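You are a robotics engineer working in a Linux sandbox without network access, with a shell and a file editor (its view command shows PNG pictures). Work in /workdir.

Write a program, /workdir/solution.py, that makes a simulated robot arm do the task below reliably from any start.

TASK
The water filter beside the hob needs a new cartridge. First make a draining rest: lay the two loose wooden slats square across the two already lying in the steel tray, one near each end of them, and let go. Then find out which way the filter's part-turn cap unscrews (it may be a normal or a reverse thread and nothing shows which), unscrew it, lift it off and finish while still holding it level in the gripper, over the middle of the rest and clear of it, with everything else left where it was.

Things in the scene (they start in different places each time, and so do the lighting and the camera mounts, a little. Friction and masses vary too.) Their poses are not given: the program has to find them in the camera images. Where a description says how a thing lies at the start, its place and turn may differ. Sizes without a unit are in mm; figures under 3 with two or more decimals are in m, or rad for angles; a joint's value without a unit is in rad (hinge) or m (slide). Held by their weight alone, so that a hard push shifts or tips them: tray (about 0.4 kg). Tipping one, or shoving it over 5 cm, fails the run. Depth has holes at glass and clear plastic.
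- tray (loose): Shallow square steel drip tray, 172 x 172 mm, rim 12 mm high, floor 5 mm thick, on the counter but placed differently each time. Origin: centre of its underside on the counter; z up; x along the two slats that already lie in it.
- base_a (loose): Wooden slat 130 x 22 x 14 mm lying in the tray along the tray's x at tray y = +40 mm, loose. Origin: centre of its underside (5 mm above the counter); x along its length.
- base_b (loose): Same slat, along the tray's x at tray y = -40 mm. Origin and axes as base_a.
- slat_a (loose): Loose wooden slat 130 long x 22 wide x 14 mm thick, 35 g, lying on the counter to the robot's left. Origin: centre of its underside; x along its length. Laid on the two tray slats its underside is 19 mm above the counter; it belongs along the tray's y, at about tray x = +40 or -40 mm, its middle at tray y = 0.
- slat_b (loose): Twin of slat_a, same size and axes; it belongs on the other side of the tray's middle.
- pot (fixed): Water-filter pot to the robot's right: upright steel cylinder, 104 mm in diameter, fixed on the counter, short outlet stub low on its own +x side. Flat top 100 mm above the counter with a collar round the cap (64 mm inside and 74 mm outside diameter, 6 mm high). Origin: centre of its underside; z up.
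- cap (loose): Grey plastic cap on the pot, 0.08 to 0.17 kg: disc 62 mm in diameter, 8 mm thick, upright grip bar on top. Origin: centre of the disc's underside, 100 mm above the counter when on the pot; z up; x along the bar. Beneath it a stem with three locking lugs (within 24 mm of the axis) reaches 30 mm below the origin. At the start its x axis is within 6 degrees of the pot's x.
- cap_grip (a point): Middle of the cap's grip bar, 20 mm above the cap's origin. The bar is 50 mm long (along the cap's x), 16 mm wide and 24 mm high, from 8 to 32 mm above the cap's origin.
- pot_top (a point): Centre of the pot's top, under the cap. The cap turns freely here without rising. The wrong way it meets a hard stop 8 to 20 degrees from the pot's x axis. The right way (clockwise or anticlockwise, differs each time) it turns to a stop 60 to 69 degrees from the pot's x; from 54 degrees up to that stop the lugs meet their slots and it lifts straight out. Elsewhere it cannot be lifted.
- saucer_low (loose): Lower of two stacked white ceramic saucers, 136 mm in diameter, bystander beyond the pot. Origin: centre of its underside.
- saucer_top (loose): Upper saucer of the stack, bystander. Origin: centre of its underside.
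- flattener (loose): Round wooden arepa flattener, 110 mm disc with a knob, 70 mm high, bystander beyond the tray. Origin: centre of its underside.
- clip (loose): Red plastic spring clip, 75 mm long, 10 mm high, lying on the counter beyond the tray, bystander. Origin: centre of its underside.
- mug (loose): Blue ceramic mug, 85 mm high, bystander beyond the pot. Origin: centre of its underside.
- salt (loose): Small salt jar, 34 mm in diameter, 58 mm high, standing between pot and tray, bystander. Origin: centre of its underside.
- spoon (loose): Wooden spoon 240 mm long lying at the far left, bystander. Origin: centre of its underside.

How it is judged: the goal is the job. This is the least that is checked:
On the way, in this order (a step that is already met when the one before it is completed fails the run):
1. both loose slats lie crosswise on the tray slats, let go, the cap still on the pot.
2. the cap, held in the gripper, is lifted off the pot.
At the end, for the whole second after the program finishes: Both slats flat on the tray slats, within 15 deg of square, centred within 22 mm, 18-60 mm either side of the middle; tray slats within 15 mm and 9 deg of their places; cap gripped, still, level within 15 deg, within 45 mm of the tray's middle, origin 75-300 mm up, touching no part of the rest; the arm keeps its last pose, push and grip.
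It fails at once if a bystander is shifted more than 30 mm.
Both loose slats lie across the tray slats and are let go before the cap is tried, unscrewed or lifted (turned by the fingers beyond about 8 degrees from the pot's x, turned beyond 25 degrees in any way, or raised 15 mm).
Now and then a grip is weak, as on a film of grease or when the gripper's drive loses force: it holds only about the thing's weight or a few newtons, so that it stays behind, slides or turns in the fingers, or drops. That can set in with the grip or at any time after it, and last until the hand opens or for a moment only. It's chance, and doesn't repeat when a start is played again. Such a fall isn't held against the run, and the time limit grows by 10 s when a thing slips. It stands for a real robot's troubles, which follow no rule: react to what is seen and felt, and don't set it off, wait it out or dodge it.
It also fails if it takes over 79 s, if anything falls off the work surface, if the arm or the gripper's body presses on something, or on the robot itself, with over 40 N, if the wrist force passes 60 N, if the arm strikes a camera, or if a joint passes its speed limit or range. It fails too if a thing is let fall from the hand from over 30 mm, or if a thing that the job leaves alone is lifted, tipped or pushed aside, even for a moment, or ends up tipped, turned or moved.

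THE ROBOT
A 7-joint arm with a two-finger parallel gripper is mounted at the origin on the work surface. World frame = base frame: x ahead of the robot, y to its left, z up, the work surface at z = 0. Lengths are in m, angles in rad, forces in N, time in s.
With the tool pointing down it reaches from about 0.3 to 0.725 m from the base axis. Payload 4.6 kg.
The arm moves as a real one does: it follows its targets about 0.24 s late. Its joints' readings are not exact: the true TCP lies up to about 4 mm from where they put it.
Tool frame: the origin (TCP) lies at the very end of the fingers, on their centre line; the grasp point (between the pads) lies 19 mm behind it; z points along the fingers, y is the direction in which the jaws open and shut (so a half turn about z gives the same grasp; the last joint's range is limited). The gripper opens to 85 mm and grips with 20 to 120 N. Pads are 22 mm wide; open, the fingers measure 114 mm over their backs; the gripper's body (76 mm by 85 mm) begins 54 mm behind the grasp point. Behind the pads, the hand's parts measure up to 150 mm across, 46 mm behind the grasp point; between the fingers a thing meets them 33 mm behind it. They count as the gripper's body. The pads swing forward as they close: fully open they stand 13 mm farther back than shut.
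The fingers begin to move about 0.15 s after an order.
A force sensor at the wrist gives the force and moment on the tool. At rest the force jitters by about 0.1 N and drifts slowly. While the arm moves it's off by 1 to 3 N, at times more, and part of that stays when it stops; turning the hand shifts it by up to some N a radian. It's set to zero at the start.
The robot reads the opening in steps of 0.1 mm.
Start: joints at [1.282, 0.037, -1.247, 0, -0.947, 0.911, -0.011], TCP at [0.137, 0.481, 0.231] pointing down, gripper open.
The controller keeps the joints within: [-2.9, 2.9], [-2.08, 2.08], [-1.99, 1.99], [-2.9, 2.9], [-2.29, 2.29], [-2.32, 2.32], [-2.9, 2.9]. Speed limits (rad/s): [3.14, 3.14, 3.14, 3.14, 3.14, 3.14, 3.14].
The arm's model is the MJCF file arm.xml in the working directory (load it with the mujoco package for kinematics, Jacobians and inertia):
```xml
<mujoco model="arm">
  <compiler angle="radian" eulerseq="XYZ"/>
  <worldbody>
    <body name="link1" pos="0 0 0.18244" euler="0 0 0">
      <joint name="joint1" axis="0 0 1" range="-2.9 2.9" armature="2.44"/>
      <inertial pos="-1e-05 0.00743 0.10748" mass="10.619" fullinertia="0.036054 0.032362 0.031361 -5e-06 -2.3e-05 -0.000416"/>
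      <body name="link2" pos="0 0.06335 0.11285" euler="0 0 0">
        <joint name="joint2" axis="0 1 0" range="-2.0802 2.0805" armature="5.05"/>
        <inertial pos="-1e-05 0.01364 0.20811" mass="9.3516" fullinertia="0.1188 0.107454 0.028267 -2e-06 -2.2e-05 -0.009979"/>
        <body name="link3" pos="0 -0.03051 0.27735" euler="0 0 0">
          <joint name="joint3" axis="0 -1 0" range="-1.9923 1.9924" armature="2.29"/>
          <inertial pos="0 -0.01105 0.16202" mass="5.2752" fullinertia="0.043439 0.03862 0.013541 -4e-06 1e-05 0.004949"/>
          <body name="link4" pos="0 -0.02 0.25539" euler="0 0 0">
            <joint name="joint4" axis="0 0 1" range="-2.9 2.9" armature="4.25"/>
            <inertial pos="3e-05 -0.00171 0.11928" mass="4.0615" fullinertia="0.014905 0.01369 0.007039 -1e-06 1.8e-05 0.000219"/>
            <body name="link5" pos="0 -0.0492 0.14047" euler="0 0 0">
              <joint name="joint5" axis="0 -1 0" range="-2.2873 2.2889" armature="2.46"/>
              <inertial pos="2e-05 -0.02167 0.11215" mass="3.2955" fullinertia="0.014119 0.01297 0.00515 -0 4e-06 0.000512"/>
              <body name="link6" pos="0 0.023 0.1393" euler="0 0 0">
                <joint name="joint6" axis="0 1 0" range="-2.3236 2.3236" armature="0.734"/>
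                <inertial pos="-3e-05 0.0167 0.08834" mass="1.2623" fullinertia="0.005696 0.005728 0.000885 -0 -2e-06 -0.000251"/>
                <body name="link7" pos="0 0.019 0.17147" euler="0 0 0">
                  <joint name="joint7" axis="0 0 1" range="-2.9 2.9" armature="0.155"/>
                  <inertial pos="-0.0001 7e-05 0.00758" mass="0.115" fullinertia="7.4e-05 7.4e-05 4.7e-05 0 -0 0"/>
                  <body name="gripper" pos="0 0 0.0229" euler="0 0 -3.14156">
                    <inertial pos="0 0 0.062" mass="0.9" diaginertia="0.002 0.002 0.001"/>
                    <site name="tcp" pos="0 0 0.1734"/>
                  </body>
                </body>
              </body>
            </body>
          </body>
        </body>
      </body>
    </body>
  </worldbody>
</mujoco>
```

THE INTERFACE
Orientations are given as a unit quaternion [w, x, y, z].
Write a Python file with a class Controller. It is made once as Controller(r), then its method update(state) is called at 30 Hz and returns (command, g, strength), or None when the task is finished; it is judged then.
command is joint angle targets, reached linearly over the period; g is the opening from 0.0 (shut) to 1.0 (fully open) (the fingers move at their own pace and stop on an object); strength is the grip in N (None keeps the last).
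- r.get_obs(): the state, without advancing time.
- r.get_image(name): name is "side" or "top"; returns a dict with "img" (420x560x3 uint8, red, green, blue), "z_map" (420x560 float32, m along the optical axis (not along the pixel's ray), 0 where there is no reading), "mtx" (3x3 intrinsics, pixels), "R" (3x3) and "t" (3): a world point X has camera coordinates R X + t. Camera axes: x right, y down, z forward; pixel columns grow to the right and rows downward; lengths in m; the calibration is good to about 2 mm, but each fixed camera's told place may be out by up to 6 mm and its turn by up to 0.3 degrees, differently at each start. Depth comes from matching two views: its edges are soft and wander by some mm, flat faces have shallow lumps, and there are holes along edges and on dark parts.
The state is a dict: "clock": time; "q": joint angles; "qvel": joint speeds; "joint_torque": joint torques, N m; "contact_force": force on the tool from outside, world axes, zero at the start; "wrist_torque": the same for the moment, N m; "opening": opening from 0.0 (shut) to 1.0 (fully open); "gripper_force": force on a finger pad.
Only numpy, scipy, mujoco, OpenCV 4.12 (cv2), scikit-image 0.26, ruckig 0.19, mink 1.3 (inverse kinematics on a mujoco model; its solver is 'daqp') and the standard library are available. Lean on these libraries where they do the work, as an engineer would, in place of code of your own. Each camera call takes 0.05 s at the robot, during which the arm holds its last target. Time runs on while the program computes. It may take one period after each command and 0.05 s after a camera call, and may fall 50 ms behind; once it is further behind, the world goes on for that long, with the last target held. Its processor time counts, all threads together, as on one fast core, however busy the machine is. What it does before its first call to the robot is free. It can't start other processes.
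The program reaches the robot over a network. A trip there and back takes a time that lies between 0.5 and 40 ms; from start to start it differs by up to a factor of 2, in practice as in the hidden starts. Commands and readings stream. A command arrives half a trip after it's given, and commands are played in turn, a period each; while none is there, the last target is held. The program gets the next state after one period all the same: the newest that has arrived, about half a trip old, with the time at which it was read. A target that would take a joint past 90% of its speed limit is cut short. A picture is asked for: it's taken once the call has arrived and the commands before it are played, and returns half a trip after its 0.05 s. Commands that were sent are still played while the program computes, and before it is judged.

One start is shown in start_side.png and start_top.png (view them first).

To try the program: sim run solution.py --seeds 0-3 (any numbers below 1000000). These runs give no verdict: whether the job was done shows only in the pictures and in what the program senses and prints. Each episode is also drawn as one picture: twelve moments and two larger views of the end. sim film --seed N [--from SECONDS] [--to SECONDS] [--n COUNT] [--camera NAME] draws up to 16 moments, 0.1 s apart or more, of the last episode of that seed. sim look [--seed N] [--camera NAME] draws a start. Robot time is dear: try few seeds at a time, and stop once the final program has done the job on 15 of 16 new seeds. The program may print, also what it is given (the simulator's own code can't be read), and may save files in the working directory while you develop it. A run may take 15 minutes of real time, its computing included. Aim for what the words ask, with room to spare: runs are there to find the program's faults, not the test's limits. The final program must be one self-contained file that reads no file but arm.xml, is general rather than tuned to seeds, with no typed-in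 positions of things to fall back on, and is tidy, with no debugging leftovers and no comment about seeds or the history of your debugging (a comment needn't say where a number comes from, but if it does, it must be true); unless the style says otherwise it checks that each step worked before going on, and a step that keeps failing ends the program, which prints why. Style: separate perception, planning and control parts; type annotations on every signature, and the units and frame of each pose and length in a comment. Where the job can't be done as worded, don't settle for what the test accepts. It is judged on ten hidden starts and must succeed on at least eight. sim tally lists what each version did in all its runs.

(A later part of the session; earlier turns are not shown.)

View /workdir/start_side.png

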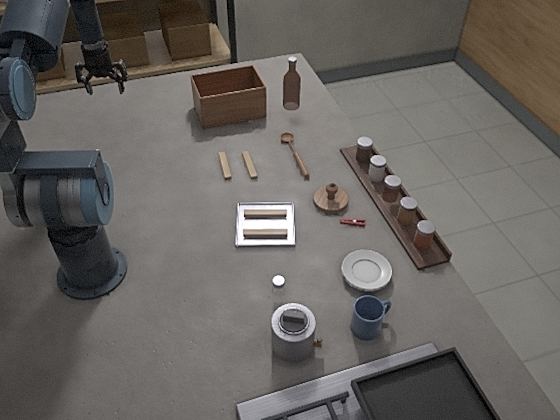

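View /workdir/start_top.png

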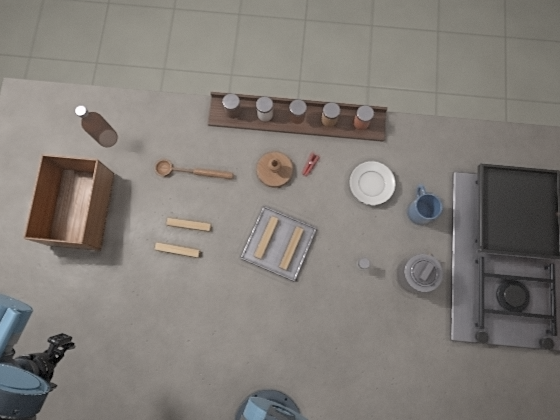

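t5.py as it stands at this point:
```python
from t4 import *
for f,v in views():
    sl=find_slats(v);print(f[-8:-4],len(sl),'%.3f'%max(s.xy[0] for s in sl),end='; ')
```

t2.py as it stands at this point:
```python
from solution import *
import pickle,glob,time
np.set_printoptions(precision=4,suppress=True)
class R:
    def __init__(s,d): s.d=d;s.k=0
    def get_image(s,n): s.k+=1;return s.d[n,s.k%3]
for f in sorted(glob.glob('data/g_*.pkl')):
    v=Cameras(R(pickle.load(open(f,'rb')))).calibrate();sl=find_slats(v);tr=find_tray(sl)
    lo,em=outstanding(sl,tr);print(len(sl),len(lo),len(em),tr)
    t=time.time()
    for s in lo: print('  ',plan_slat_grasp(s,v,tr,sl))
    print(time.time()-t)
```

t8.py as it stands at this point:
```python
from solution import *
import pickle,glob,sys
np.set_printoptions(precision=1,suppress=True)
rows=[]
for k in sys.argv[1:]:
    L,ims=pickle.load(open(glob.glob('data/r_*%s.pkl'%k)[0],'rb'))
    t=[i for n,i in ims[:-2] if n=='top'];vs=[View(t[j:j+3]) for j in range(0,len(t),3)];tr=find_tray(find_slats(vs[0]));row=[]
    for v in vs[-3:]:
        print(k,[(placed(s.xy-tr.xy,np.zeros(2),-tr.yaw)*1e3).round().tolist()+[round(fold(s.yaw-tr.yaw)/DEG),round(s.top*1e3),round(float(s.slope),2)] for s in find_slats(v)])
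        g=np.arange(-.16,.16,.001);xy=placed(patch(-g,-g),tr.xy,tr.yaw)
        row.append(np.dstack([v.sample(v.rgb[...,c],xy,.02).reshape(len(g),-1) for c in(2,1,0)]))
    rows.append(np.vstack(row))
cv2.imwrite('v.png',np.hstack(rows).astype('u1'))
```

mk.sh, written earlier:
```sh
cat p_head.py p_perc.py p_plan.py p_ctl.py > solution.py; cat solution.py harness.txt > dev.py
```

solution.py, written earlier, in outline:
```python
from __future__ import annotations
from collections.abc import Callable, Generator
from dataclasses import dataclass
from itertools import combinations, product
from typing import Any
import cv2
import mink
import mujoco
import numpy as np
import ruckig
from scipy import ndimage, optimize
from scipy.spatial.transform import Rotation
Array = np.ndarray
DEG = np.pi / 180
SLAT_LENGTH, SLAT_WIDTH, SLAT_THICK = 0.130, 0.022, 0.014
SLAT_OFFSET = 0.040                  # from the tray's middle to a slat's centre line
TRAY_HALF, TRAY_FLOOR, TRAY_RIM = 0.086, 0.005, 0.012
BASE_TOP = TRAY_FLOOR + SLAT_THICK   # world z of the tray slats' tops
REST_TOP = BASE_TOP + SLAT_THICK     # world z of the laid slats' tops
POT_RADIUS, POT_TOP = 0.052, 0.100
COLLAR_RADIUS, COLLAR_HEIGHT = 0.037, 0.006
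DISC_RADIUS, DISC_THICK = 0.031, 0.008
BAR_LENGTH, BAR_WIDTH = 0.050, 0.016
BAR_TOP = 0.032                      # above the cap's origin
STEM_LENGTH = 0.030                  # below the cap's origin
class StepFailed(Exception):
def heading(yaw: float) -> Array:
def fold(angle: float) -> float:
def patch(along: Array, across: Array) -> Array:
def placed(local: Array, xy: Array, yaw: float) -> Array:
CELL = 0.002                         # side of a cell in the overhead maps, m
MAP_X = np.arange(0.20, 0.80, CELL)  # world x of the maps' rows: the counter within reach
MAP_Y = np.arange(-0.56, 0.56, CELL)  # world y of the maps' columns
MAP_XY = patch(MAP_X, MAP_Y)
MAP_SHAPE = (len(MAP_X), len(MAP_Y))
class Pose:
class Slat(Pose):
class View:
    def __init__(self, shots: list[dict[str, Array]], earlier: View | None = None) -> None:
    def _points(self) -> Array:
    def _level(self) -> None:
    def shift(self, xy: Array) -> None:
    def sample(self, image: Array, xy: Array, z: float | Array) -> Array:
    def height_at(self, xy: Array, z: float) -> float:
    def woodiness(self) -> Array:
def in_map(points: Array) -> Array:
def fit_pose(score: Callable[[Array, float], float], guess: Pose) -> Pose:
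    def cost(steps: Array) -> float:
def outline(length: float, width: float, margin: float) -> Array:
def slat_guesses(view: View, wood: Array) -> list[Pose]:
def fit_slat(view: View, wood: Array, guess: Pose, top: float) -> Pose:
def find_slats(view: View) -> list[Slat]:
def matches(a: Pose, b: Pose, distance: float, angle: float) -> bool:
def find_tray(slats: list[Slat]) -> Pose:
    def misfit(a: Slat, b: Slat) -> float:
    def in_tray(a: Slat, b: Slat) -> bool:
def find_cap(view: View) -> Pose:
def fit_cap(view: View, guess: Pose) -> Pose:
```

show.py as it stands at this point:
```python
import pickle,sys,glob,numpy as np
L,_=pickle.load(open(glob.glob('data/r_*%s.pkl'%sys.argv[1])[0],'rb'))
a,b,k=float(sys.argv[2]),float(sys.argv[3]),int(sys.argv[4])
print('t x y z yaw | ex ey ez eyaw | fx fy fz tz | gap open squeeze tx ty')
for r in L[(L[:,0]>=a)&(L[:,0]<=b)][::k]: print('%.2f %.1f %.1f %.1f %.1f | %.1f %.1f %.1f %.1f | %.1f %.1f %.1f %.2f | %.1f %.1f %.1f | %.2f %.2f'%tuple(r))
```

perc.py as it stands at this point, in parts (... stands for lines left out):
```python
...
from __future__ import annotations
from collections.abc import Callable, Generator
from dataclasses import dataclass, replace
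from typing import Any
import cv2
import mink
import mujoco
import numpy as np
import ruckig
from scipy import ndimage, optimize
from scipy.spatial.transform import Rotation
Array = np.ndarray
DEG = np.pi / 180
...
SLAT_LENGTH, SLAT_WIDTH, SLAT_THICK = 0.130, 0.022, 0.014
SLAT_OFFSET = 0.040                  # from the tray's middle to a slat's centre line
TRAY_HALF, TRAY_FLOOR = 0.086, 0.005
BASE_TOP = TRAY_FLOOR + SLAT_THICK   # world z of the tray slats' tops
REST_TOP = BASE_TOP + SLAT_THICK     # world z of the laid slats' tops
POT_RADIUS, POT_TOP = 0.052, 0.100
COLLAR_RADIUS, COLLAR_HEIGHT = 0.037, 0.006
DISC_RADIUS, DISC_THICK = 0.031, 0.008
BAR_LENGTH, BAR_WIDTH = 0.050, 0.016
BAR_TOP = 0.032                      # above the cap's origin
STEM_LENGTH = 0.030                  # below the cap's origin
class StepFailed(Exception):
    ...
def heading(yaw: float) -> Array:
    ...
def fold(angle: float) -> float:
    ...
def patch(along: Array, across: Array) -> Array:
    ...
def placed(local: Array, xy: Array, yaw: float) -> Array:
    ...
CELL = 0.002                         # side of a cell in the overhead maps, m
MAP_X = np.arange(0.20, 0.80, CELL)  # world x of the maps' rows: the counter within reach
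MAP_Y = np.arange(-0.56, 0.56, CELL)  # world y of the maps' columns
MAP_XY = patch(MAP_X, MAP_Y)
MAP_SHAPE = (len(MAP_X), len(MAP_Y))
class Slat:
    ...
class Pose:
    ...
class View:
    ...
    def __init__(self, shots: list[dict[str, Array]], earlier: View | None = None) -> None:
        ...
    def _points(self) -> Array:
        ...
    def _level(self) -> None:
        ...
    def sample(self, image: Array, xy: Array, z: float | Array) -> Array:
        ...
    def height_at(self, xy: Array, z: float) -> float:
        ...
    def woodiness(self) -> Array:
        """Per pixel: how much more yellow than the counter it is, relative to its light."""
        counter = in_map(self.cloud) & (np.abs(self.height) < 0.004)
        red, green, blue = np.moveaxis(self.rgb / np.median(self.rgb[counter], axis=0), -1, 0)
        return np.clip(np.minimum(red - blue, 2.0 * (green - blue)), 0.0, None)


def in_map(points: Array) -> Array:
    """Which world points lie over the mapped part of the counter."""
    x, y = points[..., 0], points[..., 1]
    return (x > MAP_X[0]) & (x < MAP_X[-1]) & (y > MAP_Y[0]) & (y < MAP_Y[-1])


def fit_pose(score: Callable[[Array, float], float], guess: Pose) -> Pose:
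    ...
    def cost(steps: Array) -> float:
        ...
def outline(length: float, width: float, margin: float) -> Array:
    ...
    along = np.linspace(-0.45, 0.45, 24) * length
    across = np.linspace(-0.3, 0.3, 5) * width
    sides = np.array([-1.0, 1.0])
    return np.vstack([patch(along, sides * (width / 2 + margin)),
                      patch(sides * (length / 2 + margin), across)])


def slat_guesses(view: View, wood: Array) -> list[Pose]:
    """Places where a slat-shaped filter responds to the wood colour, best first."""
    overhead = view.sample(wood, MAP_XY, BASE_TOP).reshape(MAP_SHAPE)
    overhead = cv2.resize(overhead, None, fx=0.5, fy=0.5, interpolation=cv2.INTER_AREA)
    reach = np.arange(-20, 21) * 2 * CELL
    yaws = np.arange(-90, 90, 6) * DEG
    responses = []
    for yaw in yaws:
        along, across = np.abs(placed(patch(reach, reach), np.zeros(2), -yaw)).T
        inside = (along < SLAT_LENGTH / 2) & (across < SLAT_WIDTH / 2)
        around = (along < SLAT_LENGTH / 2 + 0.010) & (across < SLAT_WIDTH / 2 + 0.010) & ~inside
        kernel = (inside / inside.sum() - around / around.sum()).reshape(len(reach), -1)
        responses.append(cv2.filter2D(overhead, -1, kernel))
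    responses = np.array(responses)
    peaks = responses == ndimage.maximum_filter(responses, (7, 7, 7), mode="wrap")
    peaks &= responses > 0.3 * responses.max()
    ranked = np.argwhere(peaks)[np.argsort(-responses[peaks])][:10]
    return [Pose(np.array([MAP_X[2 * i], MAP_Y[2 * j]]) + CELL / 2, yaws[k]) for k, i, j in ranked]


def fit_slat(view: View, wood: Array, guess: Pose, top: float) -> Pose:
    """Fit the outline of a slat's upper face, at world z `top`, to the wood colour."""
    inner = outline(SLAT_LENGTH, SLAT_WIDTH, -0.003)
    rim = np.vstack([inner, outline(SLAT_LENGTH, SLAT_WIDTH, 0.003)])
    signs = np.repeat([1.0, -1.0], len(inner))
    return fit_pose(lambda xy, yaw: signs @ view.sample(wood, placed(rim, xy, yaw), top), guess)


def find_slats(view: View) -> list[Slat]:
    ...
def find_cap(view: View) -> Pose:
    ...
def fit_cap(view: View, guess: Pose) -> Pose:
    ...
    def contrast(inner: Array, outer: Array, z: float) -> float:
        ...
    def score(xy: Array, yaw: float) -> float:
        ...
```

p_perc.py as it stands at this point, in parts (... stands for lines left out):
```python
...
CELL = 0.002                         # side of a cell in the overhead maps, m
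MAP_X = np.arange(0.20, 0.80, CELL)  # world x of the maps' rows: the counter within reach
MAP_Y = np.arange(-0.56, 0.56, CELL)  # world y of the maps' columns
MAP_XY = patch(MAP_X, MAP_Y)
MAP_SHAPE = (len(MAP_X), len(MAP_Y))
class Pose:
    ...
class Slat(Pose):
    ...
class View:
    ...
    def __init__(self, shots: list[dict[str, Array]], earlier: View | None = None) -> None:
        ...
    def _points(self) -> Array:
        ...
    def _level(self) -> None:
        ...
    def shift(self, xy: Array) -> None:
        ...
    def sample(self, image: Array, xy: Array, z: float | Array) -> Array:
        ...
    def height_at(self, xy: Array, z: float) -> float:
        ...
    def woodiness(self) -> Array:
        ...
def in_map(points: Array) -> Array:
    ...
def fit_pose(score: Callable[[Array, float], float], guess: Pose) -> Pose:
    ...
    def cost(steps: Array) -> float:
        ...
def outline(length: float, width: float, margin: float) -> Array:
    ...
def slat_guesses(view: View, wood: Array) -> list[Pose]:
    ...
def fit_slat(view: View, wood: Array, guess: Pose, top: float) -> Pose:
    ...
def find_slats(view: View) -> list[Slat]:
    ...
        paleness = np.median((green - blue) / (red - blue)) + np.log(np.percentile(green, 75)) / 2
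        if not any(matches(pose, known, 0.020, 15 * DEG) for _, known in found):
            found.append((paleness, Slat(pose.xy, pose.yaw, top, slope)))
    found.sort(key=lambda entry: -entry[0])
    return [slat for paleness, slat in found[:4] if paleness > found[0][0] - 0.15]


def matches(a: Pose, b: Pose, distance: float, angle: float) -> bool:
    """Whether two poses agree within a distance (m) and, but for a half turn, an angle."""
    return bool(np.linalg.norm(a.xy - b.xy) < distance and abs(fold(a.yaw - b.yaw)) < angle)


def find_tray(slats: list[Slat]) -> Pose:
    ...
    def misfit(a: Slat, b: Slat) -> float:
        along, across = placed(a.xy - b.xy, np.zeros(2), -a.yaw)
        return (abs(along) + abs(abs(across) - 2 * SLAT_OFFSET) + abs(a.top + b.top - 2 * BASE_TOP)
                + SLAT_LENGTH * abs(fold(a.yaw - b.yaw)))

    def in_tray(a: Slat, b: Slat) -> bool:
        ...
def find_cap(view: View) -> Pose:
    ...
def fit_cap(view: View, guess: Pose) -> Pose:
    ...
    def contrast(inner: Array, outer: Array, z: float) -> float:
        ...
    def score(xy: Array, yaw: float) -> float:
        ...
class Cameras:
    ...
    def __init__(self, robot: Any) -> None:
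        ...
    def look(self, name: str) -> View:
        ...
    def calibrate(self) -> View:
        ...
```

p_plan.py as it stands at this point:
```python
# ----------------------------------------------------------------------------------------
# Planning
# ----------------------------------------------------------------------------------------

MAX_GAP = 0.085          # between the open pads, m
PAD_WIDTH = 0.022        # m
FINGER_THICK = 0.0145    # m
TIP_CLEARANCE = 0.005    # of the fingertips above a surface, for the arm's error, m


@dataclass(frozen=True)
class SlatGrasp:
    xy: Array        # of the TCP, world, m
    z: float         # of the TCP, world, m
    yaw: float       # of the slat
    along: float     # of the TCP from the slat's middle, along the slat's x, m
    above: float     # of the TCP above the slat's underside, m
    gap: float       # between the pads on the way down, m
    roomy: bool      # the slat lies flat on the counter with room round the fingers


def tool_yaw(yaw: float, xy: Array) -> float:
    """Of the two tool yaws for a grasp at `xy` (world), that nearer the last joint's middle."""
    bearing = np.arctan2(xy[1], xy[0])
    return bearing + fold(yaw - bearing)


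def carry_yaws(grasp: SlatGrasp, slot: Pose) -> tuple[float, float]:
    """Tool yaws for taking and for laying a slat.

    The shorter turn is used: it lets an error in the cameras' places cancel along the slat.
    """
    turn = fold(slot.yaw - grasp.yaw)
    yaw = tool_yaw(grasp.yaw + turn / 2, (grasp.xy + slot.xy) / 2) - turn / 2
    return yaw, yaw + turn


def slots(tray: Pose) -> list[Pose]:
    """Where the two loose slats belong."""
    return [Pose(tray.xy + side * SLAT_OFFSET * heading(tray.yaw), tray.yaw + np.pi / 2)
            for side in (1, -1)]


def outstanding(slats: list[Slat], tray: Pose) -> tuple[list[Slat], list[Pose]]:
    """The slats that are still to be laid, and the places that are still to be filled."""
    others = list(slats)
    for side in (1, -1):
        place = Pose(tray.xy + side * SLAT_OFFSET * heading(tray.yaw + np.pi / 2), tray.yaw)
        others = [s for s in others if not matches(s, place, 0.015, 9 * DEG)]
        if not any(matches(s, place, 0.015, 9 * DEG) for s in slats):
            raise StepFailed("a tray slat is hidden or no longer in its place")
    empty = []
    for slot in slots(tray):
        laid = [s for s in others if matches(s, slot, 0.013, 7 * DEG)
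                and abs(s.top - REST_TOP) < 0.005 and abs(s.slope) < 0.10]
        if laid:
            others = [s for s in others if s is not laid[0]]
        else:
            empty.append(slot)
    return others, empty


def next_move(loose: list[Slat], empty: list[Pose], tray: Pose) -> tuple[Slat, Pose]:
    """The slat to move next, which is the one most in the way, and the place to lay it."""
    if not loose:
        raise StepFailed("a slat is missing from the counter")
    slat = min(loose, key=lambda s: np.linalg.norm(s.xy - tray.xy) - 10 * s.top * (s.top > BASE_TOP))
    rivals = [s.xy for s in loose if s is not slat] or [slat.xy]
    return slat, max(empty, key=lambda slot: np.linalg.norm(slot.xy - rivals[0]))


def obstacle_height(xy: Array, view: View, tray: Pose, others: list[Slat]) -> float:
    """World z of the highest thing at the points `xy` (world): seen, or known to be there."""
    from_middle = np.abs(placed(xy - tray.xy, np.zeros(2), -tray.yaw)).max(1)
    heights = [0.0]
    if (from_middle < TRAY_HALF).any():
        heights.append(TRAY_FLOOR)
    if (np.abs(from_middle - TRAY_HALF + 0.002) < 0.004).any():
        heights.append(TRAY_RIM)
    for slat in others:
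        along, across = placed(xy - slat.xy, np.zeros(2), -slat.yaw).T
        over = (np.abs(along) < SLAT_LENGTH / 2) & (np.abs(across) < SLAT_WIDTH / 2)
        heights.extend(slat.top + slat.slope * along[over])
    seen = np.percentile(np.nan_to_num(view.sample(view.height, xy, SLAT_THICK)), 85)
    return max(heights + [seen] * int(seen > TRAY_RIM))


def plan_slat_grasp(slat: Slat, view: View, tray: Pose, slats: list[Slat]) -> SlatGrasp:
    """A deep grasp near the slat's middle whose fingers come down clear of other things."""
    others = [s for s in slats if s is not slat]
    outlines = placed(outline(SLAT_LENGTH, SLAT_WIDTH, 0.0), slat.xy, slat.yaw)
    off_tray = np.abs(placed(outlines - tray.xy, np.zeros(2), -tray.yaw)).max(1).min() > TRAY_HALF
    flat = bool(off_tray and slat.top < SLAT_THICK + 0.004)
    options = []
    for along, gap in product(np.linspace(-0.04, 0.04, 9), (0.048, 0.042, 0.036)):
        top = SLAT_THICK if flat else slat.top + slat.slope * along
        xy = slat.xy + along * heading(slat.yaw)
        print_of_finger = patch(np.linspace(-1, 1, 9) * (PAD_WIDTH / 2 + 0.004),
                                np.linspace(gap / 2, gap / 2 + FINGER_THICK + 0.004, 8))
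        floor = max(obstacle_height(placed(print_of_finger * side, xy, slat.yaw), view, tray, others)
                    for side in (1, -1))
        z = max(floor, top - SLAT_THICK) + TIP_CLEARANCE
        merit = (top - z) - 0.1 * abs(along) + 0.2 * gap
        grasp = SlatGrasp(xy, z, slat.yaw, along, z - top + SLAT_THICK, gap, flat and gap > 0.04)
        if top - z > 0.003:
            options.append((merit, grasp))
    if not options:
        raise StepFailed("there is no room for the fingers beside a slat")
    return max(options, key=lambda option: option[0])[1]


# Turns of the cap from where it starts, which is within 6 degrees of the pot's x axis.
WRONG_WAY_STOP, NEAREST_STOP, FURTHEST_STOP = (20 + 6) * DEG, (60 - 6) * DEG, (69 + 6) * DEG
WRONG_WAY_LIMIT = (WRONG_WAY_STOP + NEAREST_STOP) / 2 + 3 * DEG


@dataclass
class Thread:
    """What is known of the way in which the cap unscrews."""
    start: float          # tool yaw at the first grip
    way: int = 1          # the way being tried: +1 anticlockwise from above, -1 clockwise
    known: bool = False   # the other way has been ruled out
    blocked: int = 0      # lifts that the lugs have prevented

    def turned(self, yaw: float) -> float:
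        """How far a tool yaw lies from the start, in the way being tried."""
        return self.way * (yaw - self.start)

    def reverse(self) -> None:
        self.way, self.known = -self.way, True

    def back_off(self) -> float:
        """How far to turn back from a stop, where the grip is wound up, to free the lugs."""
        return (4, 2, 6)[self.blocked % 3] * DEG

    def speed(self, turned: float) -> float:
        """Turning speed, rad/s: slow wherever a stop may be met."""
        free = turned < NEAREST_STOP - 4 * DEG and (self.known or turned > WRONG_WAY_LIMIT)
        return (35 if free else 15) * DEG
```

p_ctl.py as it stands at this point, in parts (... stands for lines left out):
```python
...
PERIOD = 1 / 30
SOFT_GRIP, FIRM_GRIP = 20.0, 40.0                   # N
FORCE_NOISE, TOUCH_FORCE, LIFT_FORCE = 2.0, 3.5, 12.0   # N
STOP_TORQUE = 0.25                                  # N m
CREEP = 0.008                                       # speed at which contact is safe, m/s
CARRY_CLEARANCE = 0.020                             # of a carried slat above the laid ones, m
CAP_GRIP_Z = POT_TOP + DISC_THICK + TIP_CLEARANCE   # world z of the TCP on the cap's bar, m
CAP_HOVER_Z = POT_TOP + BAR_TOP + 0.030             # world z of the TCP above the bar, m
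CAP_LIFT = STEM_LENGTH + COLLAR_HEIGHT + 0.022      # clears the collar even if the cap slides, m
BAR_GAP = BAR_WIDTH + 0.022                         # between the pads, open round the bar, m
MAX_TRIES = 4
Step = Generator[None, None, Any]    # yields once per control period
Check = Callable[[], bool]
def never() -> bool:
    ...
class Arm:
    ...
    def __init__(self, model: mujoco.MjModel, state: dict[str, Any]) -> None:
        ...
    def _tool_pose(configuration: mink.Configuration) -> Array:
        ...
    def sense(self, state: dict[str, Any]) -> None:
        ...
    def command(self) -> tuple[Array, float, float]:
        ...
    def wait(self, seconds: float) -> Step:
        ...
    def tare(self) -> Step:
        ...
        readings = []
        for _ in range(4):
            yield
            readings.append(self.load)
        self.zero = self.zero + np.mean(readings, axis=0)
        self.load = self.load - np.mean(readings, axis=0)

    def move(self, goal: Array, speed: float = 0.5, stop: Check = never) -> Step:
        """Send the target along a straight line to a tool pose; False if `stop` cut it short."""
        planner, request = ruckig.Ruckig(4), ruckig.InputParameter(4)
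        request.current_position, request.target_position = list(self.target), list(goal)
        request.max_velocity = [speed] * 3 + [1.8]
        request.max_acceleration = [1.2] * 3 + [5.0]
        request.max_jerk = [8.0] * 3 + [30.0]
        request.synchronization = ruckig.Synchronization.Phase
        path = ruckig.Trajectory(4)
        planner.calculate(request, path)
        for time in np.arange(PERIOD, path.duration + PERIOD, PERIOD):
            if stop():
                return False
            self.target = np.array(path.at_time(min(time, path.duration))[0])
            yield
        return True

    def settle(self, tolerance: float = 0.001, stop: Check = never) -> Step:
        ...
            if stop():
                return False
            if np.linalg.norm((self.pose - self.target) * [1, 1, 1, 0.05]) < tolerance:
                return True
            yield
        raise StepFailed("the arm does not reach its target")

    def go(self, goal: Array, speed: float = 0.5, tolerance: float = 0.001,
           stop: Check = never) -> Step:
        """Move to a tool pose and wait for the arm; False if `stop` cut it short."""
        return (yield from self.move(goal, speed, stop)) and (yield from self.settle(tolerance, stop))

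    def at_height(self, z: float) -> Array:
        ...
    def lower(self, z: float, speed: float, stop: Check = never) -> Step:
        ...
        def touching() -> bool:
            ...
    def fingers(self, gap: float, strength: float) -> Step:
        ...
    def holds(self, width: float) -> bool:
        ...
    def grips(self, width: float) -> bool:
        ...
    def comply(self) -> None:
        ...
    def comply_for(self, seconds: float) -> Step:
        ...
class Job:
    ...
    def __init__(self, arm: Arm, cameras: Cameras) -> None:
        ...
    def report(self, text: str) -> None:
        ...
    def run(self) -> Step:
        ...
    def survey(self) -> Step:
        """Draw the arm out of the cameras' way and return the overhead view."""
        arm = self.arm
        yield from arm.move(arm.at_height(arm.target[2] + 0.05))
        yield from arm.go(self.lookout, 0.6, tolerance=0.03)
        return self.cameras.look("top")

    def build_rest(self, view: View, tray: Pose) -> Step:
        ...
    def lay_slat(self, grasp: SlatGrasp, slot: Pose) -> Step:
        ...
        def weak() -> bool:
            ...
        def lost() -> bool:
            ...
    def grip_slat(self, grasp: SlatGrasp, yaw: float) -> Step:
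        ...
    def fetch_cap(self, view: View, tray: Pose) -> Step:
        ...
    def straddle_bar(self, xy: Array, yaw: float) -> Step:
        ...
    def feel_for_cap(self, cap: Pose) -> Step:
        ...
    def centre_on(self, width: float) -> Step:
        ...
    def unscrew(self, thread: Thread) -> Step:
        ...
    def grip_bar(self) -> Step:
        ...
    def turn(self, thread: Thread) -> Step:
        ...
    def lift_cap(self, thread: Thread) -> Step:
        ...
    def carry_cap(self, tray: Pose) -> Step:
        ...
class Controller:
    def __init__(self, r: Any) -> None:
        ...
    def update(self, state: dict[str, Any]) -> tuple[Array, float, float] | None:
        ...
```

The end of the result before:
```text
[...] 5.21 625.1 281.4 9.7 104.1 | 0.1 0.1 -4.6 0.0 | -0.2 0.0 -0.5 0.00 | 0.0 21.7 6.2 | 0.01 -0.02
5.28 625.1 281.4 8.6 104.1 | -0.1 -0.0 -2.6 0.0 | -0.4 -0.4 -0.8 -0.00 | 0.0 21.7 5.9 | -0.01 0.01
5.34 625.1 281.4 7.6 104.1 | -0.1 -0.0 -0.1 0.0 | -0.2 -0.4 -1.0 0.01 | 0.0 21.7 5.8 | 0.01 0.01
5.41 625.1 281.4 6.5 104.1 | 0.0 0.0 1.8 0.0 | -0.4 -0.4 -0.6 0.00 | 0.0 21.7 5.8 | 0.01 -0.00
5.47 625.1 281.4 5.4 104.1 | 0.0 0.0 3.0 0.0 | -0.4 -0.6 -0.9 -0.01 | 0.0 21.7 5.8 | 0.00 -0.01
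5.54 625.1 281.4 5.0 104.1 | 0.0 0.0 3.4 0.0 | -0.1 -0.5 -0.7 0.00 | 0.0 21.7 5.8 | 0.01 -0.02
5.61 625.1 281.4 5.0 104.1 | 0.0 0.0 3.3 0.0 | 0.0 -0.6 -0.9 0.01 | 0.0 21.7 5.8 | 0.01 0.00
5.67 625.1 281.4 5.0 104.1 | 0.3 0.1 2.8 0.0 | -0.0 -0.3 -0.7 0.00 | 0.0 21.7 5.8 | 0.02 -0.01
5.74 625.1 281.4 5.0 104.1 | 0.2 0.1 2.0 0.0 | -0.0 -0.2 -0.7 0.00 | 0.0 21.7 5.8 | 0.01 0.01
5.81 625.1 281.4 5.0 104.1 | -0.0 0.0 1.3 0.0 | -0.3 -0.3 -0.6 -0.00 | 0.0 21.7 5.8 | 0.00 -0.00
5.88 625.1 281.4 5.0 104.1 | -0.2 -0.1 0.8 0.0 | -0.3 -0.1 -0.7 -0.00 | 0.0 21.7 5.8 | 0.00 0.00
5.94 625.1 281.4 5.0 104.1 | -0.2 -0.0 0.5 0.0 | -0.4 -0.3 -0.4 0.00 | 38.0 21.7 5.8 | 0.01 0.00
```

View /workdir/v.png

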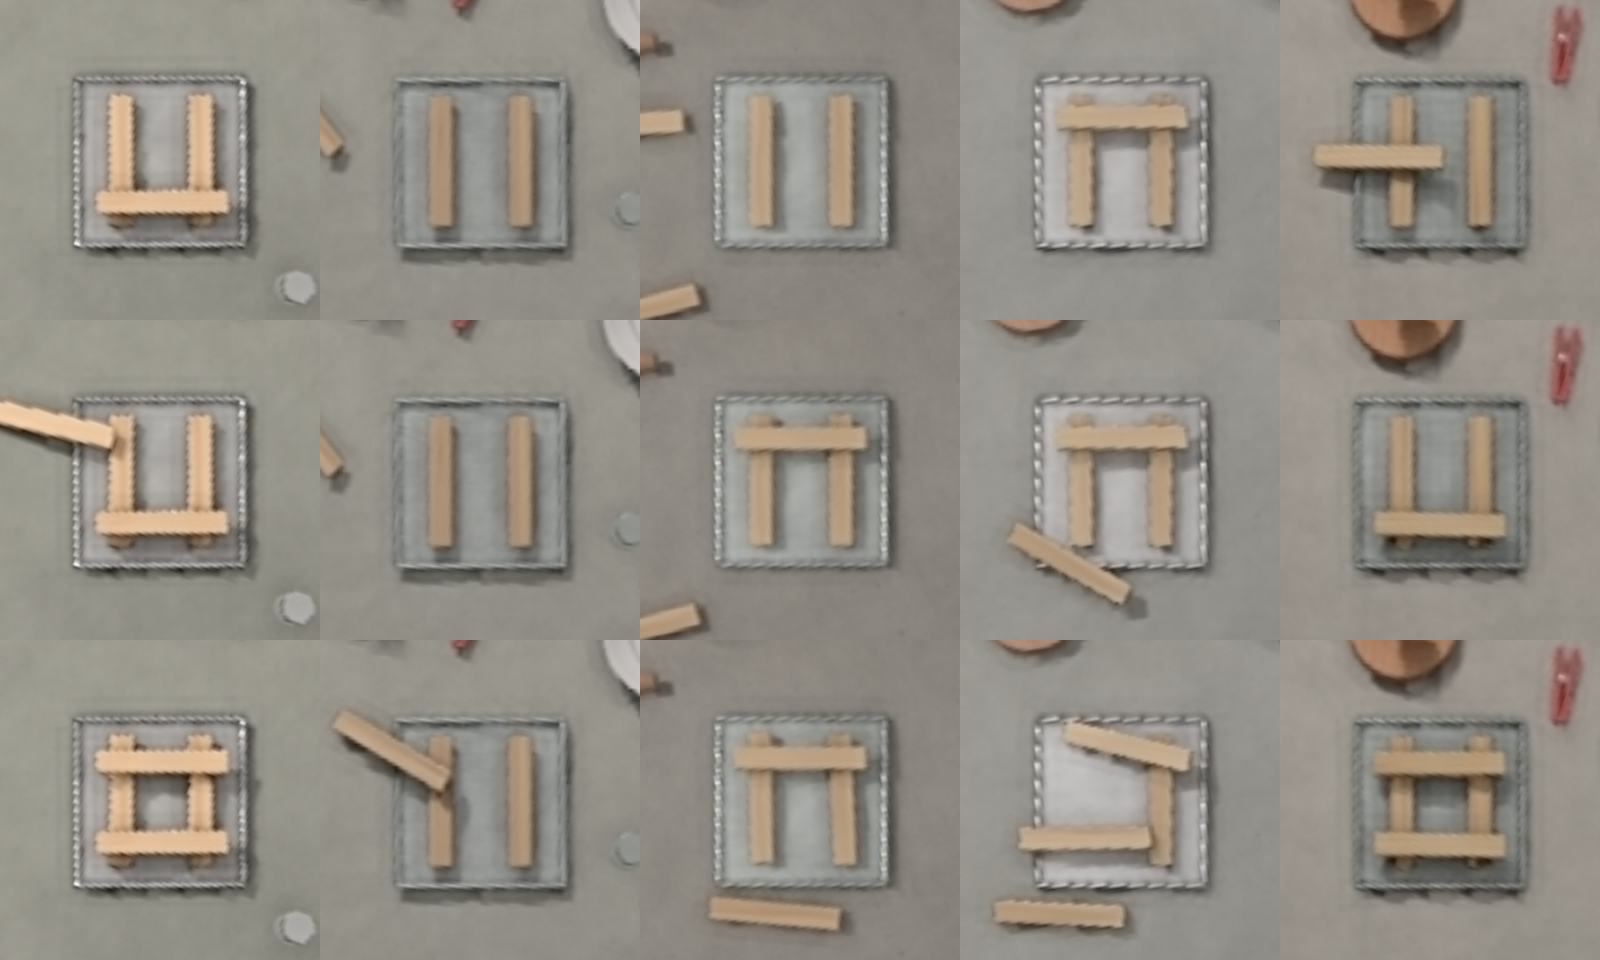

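```bash
cd /workdir; cat > t9.py <<'E'
from solution import *
import pickle,glob,sys
np.set_printoptions(precision=2,suppress=True)
rows=[]
face = patch(np.linspace(-0.055, 0.055, 20), np.array([-0.003, 0.003]))
for k,j in (('0172',2),('6661',2),('2402',2),('3741',3)):
    L,ims=pickle.load(open(glob.glob('data/r_*%s.pkl'%k)[0],'rb'))
    t=[i for n,i in ims[:-2] if n=='top'];v=View(t[3*j:3*j+3]);tr=find_tray(find_slats(View(t[:3])));wood=v.woodiness();print(k)
    for g in slat_guesses(v,wood):
        p=fit_slat(v,wood,g,BASE_TOP);pts=placed(face,p.xy,p.yaw)
        r,gr,b=(v.sample(v.rgb[...,c],pts,BASE_TOP) for c in range(3));tt=1-b/r
        i,o=(v.sample(wood,placed(outline(SLAT_LENGTH,SLAT_WIDTH,m),p.xy,p.yaw),BASE_TOP) for m in(-.003,.003))
        print('  ',(placed(p.xy-tr.xy,np.zeros(2),-tr.yaw)*1e3).round(),round(fold(g.yaw-tr.yaw)/DEG),round(fold(p.yaw-tr.yaw)/DEG),np.array([np.percentile(tt,10)/np.median(tt),np.median(tt),np.median((gr-b)/(r-b)),np.percentile(gr,75),(i-o).mean()*10]))
    g=np.arange(-.2,.2,.001);xy=placed(patch(-g,-g),tr.xy,tr.yaw)
    rows.append(np.vstack([v.sample(wood,xy,.02).reshape(len(g),-1)*500,np.nan_to_num(v.sample(v.height,xy,.02)).reshape(len(g),-1)*6000]))
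cv2.imwrite('v.png',np.clip(np.hstack(rows),0,255).astype('u1'))
E
python t9.py
```

View /workdir/v.png

```text
0172
   [ -0. -39.] -1 0 [  0.97   0.31   0.51 152.91   1.53]
   [52. 89.] 59 60 [  0.97   0.3    0.51 162.39   1.43]
   [-128.  380.] -79 -78 [  0.98   0.31   0.51 144.17   1.41]
   [-1. 40.] 5 0 [  0.95   0.31   0.5  145.9    1.23]
   [184. 263.] 89 87 [  0.74   0.31   0.41 135.87   0.63]
   [220. 154.] 35 30 [  0.55   0.39   0.4  127.86   0.26]
   [275. 143.] -85 78 [  0.21   0.36   0.39 145.27   0.27]
   [267. 115.] 71 70 [  0.29   0.36   0.39 131.31   0.22]
   [275. 136.] -55 -51 [  0.25   0.36   0.4  125.53   0.29]
   [17. 77.] -49 -48 [  0.71   0.07   0.74 148.24   0.27]
   [53. 36.] -49 -50 [  0.09   0.17   0.56 145.25   0.19]
   [241. 119.] -55 -39 [  0.5    0.4    0.39 124.92   0.16]
6661
   [-83.  51.] 62 61 [  0.96   0.31   0.52 154.54   1.8 ]
   [44. -0.] -88 -90 [  0.96   0.28   0.54 168.73   1.64]
   [  0. -40.] -4 -1 [  0.95   0.3    0.53 159.27   1.43]
   [ 1. 40.] 2 1 [  0.94   0.28   0.54 167.36   1.44]
   [-37.  40.] 2 0 [  0.81   0.27   0.54 166.37   1.26]
   [-37. -40.] 2 -1 [  0.14   0.29   0.53 158.78   1.13]
   [221. 325.] -76 -78 [  0.85   0.28   0.4  144.29   0.66]
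   [230.  72.] 50 50 [  0.4    0.35   0.39 134.54   0.28]
   [181. 103.] 56 49 [  0.62   0.36   0.39 136.03   0.23]
   [210. 132.] -34 -40 [  0.17   0.34   0.4  142.67   0.31]
   [184. 100.] 32 27 [  0.44   0.36   0.4  134.07   0.29]
   [-70. -20.] -34 -30 [  0.12   0.21   0.53 165.15   0.48]
2402
   [-41.  -1.] -88 -89 [  0.98   0.32   0.51 192.28   2.07]
   [ 57. 110.] 80 77 [  0.99   0.31   0.51 203.82   2.2 ]
   [ -1. -40.] 2 0 [  0.96   0.34   0.5  190.43   1.73]
   [54. 95.] 80 78 [  0.98   0.31   0.51 203.97   1.94]
   [-0. 40.] 2 0 [  0.92   0.35   0.5  186.01   1.5 ]
   [ 39. -40.] 2 0 [  0.2    0.33   0.5  190.61   1.37]
   [333. 193.] 80 81 [  0.89   0.35   0.44 149.25   0.97]
   [50. 17.] -88 -89 [  0.12   0.27   0.51 185.5    0.87]
   [350.  16.] -82 -79 [  0.2    0.4    0.44 143.53   0.37]
   [355.  24.] 44 46 [  0.2    0.39   0.44 151.54   0.42]
   [271.  37.] 80 77 [  0.31   0.41   0.43 137.04   0.34]
   [286.  64.] 26 45 [  0.23   0.41   0.43 142.8    0.24]
3741
   [43. -0.] 88 85 [  0.94   0.35   0.48 172.47   1.92]
   [ 1. 40.] -2 0 [  0.96   0.35   0.47 166.38   1.66]
   [ -4. -23.] -20 -20 [  0.95   0.35   0.47 161.32   1.67]
   [-107.   58.] 76 77 [  0.91   0.29   0.49 171.47   1.29]
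   [135. 287.] -74 -74 [  0.88   0.34   0.42 141.4    0.92]
   [-55.  41.] -2 -1 [  0.23   0.32   0.47 165.89   1.18]
   [-64.  -3.] -14 -17 [  0.23   0.3    0.47 157.09   1.08]
   [229. 112.] -44 -43 [  0.22   0.38   0.43 141.42   0.38]
   [233. 112.] 70 67 [  0.23   0.36   0.43 140.88   0.43]
   [163. 129.] 52 59 [  0.25   0.39   0.43 140.66   0.28]
   [154.  73.] -68 -83 [  0.27   0.39   0.43 137.08   0.4 ]
   [203. 146.] -2 16 [  0.23   0.36   0.43 141.9    0.31]
```

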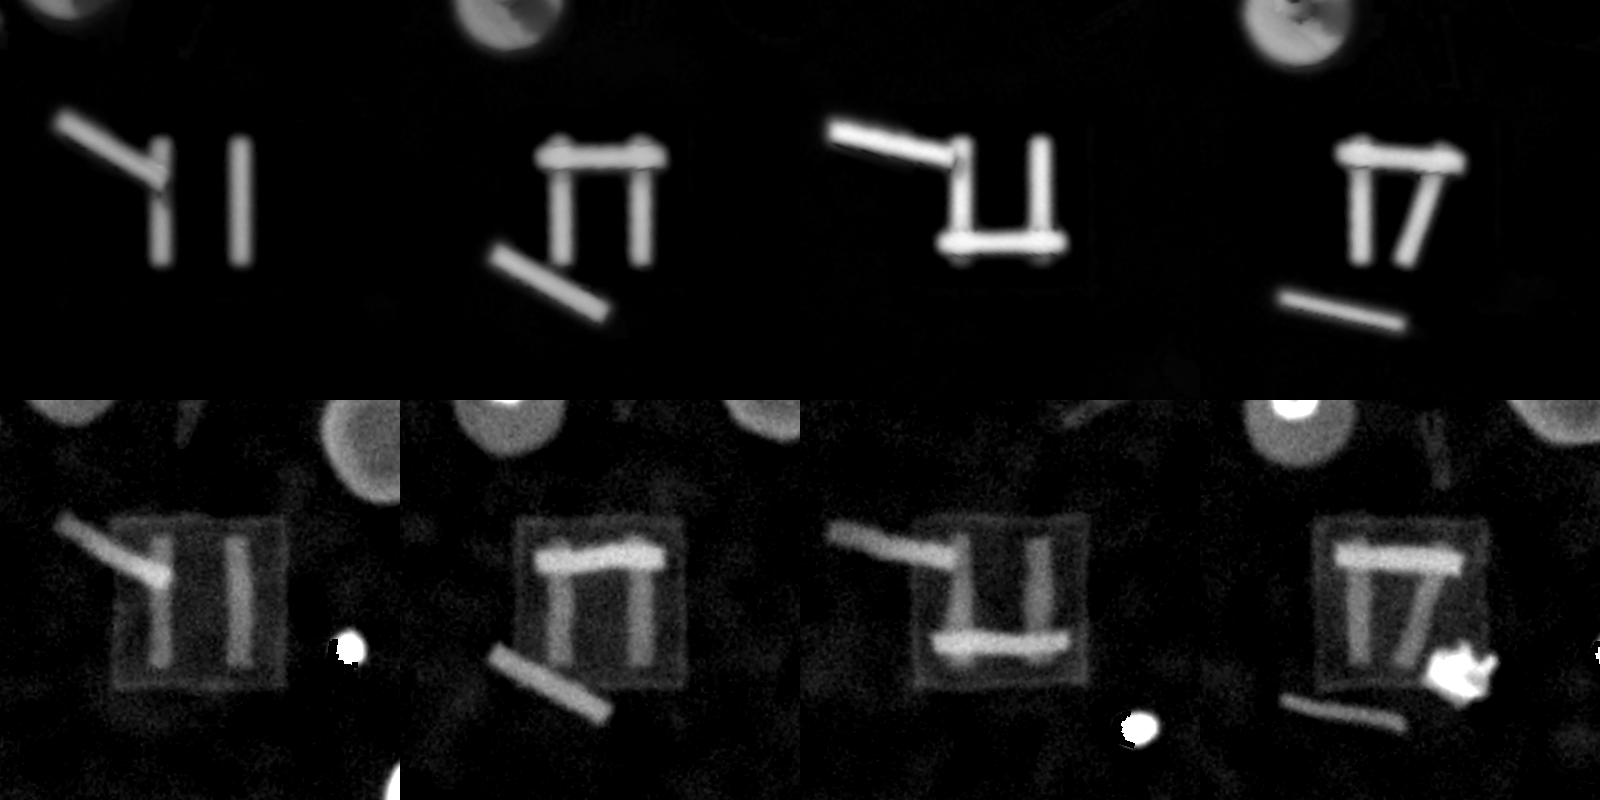

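```bash
cd /workdir; python - <<'E'
s=open('p_perc.py').read()
a=s.index('def fit_slat');b=s.index('def matches')
s=s[:a]+'''def slat_edges(view: View, wood: Array, xy: Array, yaw: float, top: float) -> float:
    """Mean fall in wood colour across the outline of a slat's upper face at world z `top`."""
    inside, outside = np.split(view.sample(wood, placed(SLAT_EDGES, xy, yaw), top), 2)
    return float(np.mean(inside - outside))


def fit_slat(view: View, wood: Array, guess: Pose, top: float) -> Pose:
    return fit_pose(lambda xy, yaw: slat_edges(view, wood, xy, yaw, top), guess)


def find_slats(view: View) -> list[Slat]:
    """The four slats, as far as the overhead view shows them.

    The spoon's handle has much the same shape, but its wood is darker and redder.
    """
    wood = view.woodiness()
    poses = [fit_slat(view, wood, guess, BASE_TOP) for guess in slat_guesses(view, wood)]
    edges = np.array([slat_edges(view, wood, pose.xy, pose.yaw, BASE_TOP) for pose in poses])
    found: list[tuple[float, Slat]] = []
    for index in np.argsort(-edges):
        pose = poses[index]
        if edges[index] < 0.4 * edges.max() or any(in_line(pose, slat) for _, slat in found):
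            continue
        face = placed(SLAT_FACE, pose.xy, pose.yaw)
        red, green, blue = (view.sample(view.rgb[..., c], face, BASE_TOP) for c in range(3))
        tint = (red - blue) / (red + 1.0)
        back, front = (view.height_at(half, BASE_TOP) for half in np.split(face, 2))
        top, slope = (back + front) / 2, (front - back) / (2 * np.abs(SLAT_FACE[:, 0]).mean())
        if np.percentile(tint, 10) > 0.75 * np.median(tint) > 0 and top > SLAT_THICK / 2:
            pose = fit_slat(view, wood, pose, top)
            yellowness = np.median(green - blue) / np.median(red - blue)
            paleness = yellowness + np.log(np.percentile(green, 75)) / 2
            found.append((paleness, Slat(pose.xy, pose.yaw, top, slope)))
    found = sorted(found, key=lambda entry: -entry[0])[:4]
    pale = [paleness for paleness, _ in found]
    return [slat for paleness, slat in found if paleness > np.median(pale) - 0.12]


def in_line(a: Pose, b: Pose) -> bool:
    """Whether slats at the two poses would share much of their length."""
    along, across = np.abs(local_to(b, a.xy))
    return along < 0.8 * SLAT_LENGTH and across < 0.6 * SLAT_WIDTH and abs(fold(a.yaw - b.yaw)) < 15 * DEG


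'''+s[b:]
s=s.replace('''def slat_guesses''','''# In a slat's own frame, m: points just inside, then just outside its outline; points on its face.
SLAT_EDGES = np.vstack([outline(SLAT_LENGTH, SLAT_WIDTH, margin) for margin in (-0.003, 0.003)])
SLAT_FACE = patch(np.linspace(-0.055, 0.055, 20), np.array([-0.003, 0.003]))


def slat_guesses''')
s=s.replace('''def in_map''','''def local_to(frame: Pose, xy: Array) -> Array:
    """World xy expressed in a thing's own frame."""
    return placed(xy - frame.xy, np.zeros(2), -frame.yaw)


def in_map''').replace("placed(a.xy - b.xy, np.zeros(2), -a.yaw)","local_to(a, b.xy)")
open('p_perc.py','w').write(s)

s=open('p_plan.py').read()
a=s.index('def outstanding');b=s.index('def obstacle_height')
s=s[:a]+'''def outstanding(slats: list[Slat], tray: Pose) -> tuple[list[Slat], list[Pose]]:
    """The slats that are still to be laid, and the places that are still to be filled."""
    beds = [Pose(tray.xy + side * SLAT_OFFSET * heading(tray.yaw + np.pi / 2), tray.yaw)
            for side in (1, -1)]
    bases = [s for s in slats if s.top < (BASE_TOP + REST_TOP) / 2
             and any(matches(s, bed, 0.030, 30 * DEG) for bed in beds)]
    if not all(any(matches(s, bed, 0.015, 9 * DEG) for bed in beds) for s in bases):
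        raise StepFailed("a tray slat has been knocked out of its place")
    loose = [s for s in slats if s not in bases]
    empty = []
    for slot in slots(tray):
        laid = [s for s in loose if matches(s, slot, 0.013, 7 * DEG) and abs(s.top - REST_TOP) < 0.006]
        if laid:
            loose.remove(laid[0])
        else:
            empty.append(slot)
    return loose, empty


def next_move(loose: list[Slat], empty: list[Pose], tray: Pose) -> tuple[Slat, Pose]:
    """The slat nearest the tray, and the free place for it that is farthest from the other."""
    if not loose:
        raise StepFailed("a slat is not to be seen")
    ranked = sorted(loose, key=lambda s: np.linalg.norm(s.xy - tray.xy))
    return ranked[0], max(empty, key=lambda slot: np.linalg.norm(slot.xy - ranked[-1].xy))


'''+s[b:]
s=s.replace("placed(xy - tray.xy, np.zeros(2), -tray.yaw)","local_to(tray, xy)").replace("placed(xy - slat.xy, np.zeros(2), -slat.yaw)","local_to(slat, xy)")
s=s.replace("    return max(heights + [seen] * int(seen > TRAY_RIM))","    if seen > TRAY_RIM:      # anything lower is lost in the depth's noise\n        heights.append(seen)\n    return max(heights)")
a=s.index('def plan_slat_grasp');b=s.index('# Turns of the cap')
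s=s[:a]+'''def plan_slat_grasp(slat: Slat, view: View, tray: Pose, slats: list[Slat]) -> SlatGrasp:
    """A deep grasp near the slat's middle whose fingers come down clear of other things."""
    others = [s for s in slats if s is not slat]
    edge = placed(outline(SLAT_LENGTH, SLAT_WIDTH, 0.0), slat.xy, slat.yaw)
    off_tray = np.abs(local_to(tray, edge)).max(1).min() > TRAY_HALF
    flat = bool(off_tray and slat.top < SLAT_THICK + 0.004)
    options = []
    for along, gap in product(np.linspace(-0.05, 0.05, 11), (0.048, 0.042, 0.036)):
        top = SLAT_THICK if flat else slat.top + slat.slope * along
        xy = slat.xy + along * heading(slat.yaw)
        footprint = patch(np.linspace(-1, 1, 9) * (PAD_WIDTH / 2 + 0.004),
                          np.linspace(gap / 2, gap / 2 + FINGER_THICK + 0.004, 8))
        floor = max(obstacle_height(placed(footprint * side, xy, slat.yaw), view, tray, others)
                    for side in (1, -1))
        underside = top - SLAT_THICK
        z = max(floor + 0.003, underside + TIP_CLEARANCE)
        roomy = flat and floor == 0 and gap > 0.04
        if top - z > 0.003:
            merit = (top - z) - 0.1 * abs(along) + 0.2 * gap
            options.append((merit, SlatGrasp(xy, z, slat.yaw, along, z - underside, gap, roomy)))
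    if not options:
        raise StepFailed("there is no room for the fingers beside a slat")
    return max(options, key=lambda option: option[0])[1]


'''+s[b:]
s=s.replace('''def tool_yaw''','''def bearing(xy: Array) -> float:
    """Yaw of the line from the robot's base to a world point."""
    return float(np.arctan2(xy[1], xy[0]))


def tool_yaw''').replace('''    bearing = np.arctan2(xy[1], xy[0])
    return bearing + fold(yaw - bearing)''','''    return bearing(xy) + fold(yaw - bearing(xy))''')
open('p_plan.py','w').write(s)
s=open('p_perc.py').read().replace("@dataclass(frozen=True)","@dataclass(frozen=True, eq=False)");open('p_perc.py','w').write(s)

s=open('p_ctl.py').read()
s=s.replace('''        request.max_velocity = [speed] * 3 + [1.8]
''','''        shift = goal - self.target
        wrist_turn = shift[3] - (bearing(goal) - bearing(self.target))
        duration = max(np.linalg.norm(shift[:3]) / speed, abs(wrist_turn) / WRIST_SPEED, PERIOD)
        request.max_velocity = list(np.maximum(np.abs(shift) / duration, 1e-3))
''').replace("CREEP = ","WRIST_SPEED = 1.6                                   # mean, of the last joint, rad/s\nCREEP = ")
s=s.replace("        yield from arm.go(self.lookout, 0.6, tolerance=0.03)","        yield from arm.go(self.lookout, tolerance=0.03)").replace("speed: float = 0.5","speed: float = 0.55")
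open('p_ctl.py','w').write(s)
E
sh mk.sh; python t5.py; echo; python t2.py | grep -c "along=np.float64(0.0).*roomy=True"; python t8.py 2402 0172 0953 6661 2585
```

```text
2570 4 0.576; 2317 4 0.575; 5538 4 0.539; 3768 4 0.573; 8323 4 0.588; 2303 4 0.566; 1914 4 0.648; 6716 4 0.569; 7577 4 0.576; 7577 4 0.602; 7577 4 0.602; 6932 4 0.574; 6932 4 0.574; 6932 4 0.474; 0439 4 0.572; 0439 4 0.515; 0439 4 0.515; 0439 4 0.515; 0849 4 0.539; 0849 4 0.539; 0849 4 0.529; 6027 4 0.574; 6027 4 0.574; 6027 4 0.475; 7121 4 0.588; 7121 4 0.588; 7121 4 0.497; 7121 4 0.498; 7071 4 0.569; 7071 4 0.548; 7071 4 0.548; 7071 4 0.548; 8373 4 0.648; 8373 4 0.491; 8373 4 0.491; 5611 4 0.567; 5611 4 0.567; 5611 4 0.500; 5611 4 0.500; 3741 4 0.624; 3741 4 0.593; 3741 4 0.594; 3741 4 0.590; 9856 4 0.576; 9856 4 0.580; 9856 4 0.580; 9856 3 0.582; 2971 4 0.665; 2971 4 0.665; 2971 4 0.666; 2971 4 0.608; 2971 4 0.604; 2971 4 0.603; 2402 4 0.557; 2402 4 0.496; 2402 4 0.495; 2402 4 0.517; 7429 4 0.626; 7429 4 0.622; 7429 4 0.473; 7429 4 0.473; 0953 4 0.575; 0953 4 0.541; 0953 4 0.542; 0172 4 0.562; 0172 4 0.561; 0172 4 0.563; 6661 4 0.641; 6661 4 0.542; 6661 4 0.542; 6661 4 0.552; 2585 4 0.666; 2585 4 0.621; 2585 4 0.620; 2585 4 0.639; 
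16
2402 [[103.0, 391.0, 54, 14, -0.01], [-42.0, -2.0, -90, 31, -0.03], [-0.0, -40.0, 0, 19, -0.02], [1.0, 40.0, 0, 20, -0.08]]
2402 [[57.0, 110.0, 77, 23, 0.16], [-42.0, -1.0, -90, 31, -0.05], [-1.0, -40.0, 0, 19, -0.03], [-2.0, 40.0, 0, 22, -0.09]]
2402 [[38.0, -1.0, 90, 32, 0.0], [-42.0, -1.0, -90, 32, -0.06], [-1.0, 39.0, -1, 24, -0.03], [-1.0, -40.0, 0, 21, 0.05]]
0172 [[62.0, 185.0, 39, 13, 0.01], [0.0, -40.0, 0, 19, 0.01], [-0.0, 40.0, 0, 18, 0.04], [-127.0, 381.0, -78, 14, 0.03]]
0172 [[62.0, 186.0, 39, 13, 0.01], [-1.0, -40.0, 0, 19, 0.03], [-1.0, 40.0, 0, 18, 0.05], [-127.0, 381.0, -78, 14, 0.02]]
0172 [[51.0, 89.0, 60, 25, -0.19], [-1.0, -39.0, 0, 20, 0.03], [-127.0, 381.0, -78, 14, 0.02], [-1.0, 40.0, 0, 21, 0.1]]
0953 [[37.0, 184.0, -87, 13, -0.03], [-0.0, 40.0, 0, 19, 0.01], [0.0, -40.0, 0, 18, -0.03], [-151.0, 168.0, -75, 13, 0.01]]
0953 [[41.0, -2.0, -90, 33, 0.04], [0.0, 40.0, 0, 21, 0.04], [1.0, -40.0, -1, 21, 0.01], [-150.0, 168.0, -75, 14, -0.01]]
0953 [[42.0, -1.0, 90, 33, 0.03], [3.0, 40.0, 1, 21, 0.03], [1.0, -42.0, 2, 19, 0.0], [-112.0, 27.0, 85, 14, -0.02]]
6661 [[1.0, 40.0, 1, 21, 0.11], [42.0, -1.0, -90, 33, -0.04], [0.0, -40.0, 0, 22, 0.09], [-134.0, 259.0, 82, 12, 0.04]]
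6661 [[42.0, -1.0, -90, 33, -0.04], [0.0, 40.0, 1, 21, 0.08], [-0.0, -40.0, -1, 21, 0.09], [-83.0, 51.0, 61, 25, -0.01]]
6661 [[53.0, -7.0, 77, 30, -0.19], [-38.0, 35.0, -89, 28, -0.1], [-0.0, -40.0, 1, 21, 0.06], [-112.0, 62.0, 88, 14, -0.02]]
2585 [[2.0, 62.0, 89, 31, 0.14], [25.0, 373.0, 73, 13, 0.0], [0.0, 39.0, 0, 18, -0.0], [0.0, -40.0, 0, 18, -0.02]]
2585 [[-46.0, 1.0, 89, 32, 0.01], [24.0, 373.0, 73, 14, 0.0], [-1.0, -39.0, 0, 19, -0.06], [-1.0, 39.0, 0, 19, -0.08]]
2585 [[-46.0, 1.0, 89, 31, 0.02], [35.0, 2.0, 90, 30, -0.01], [0.0, -40.0, -1, 19, -0.01], [-2.0, 39.0, 0, 21, -0.06]]
```

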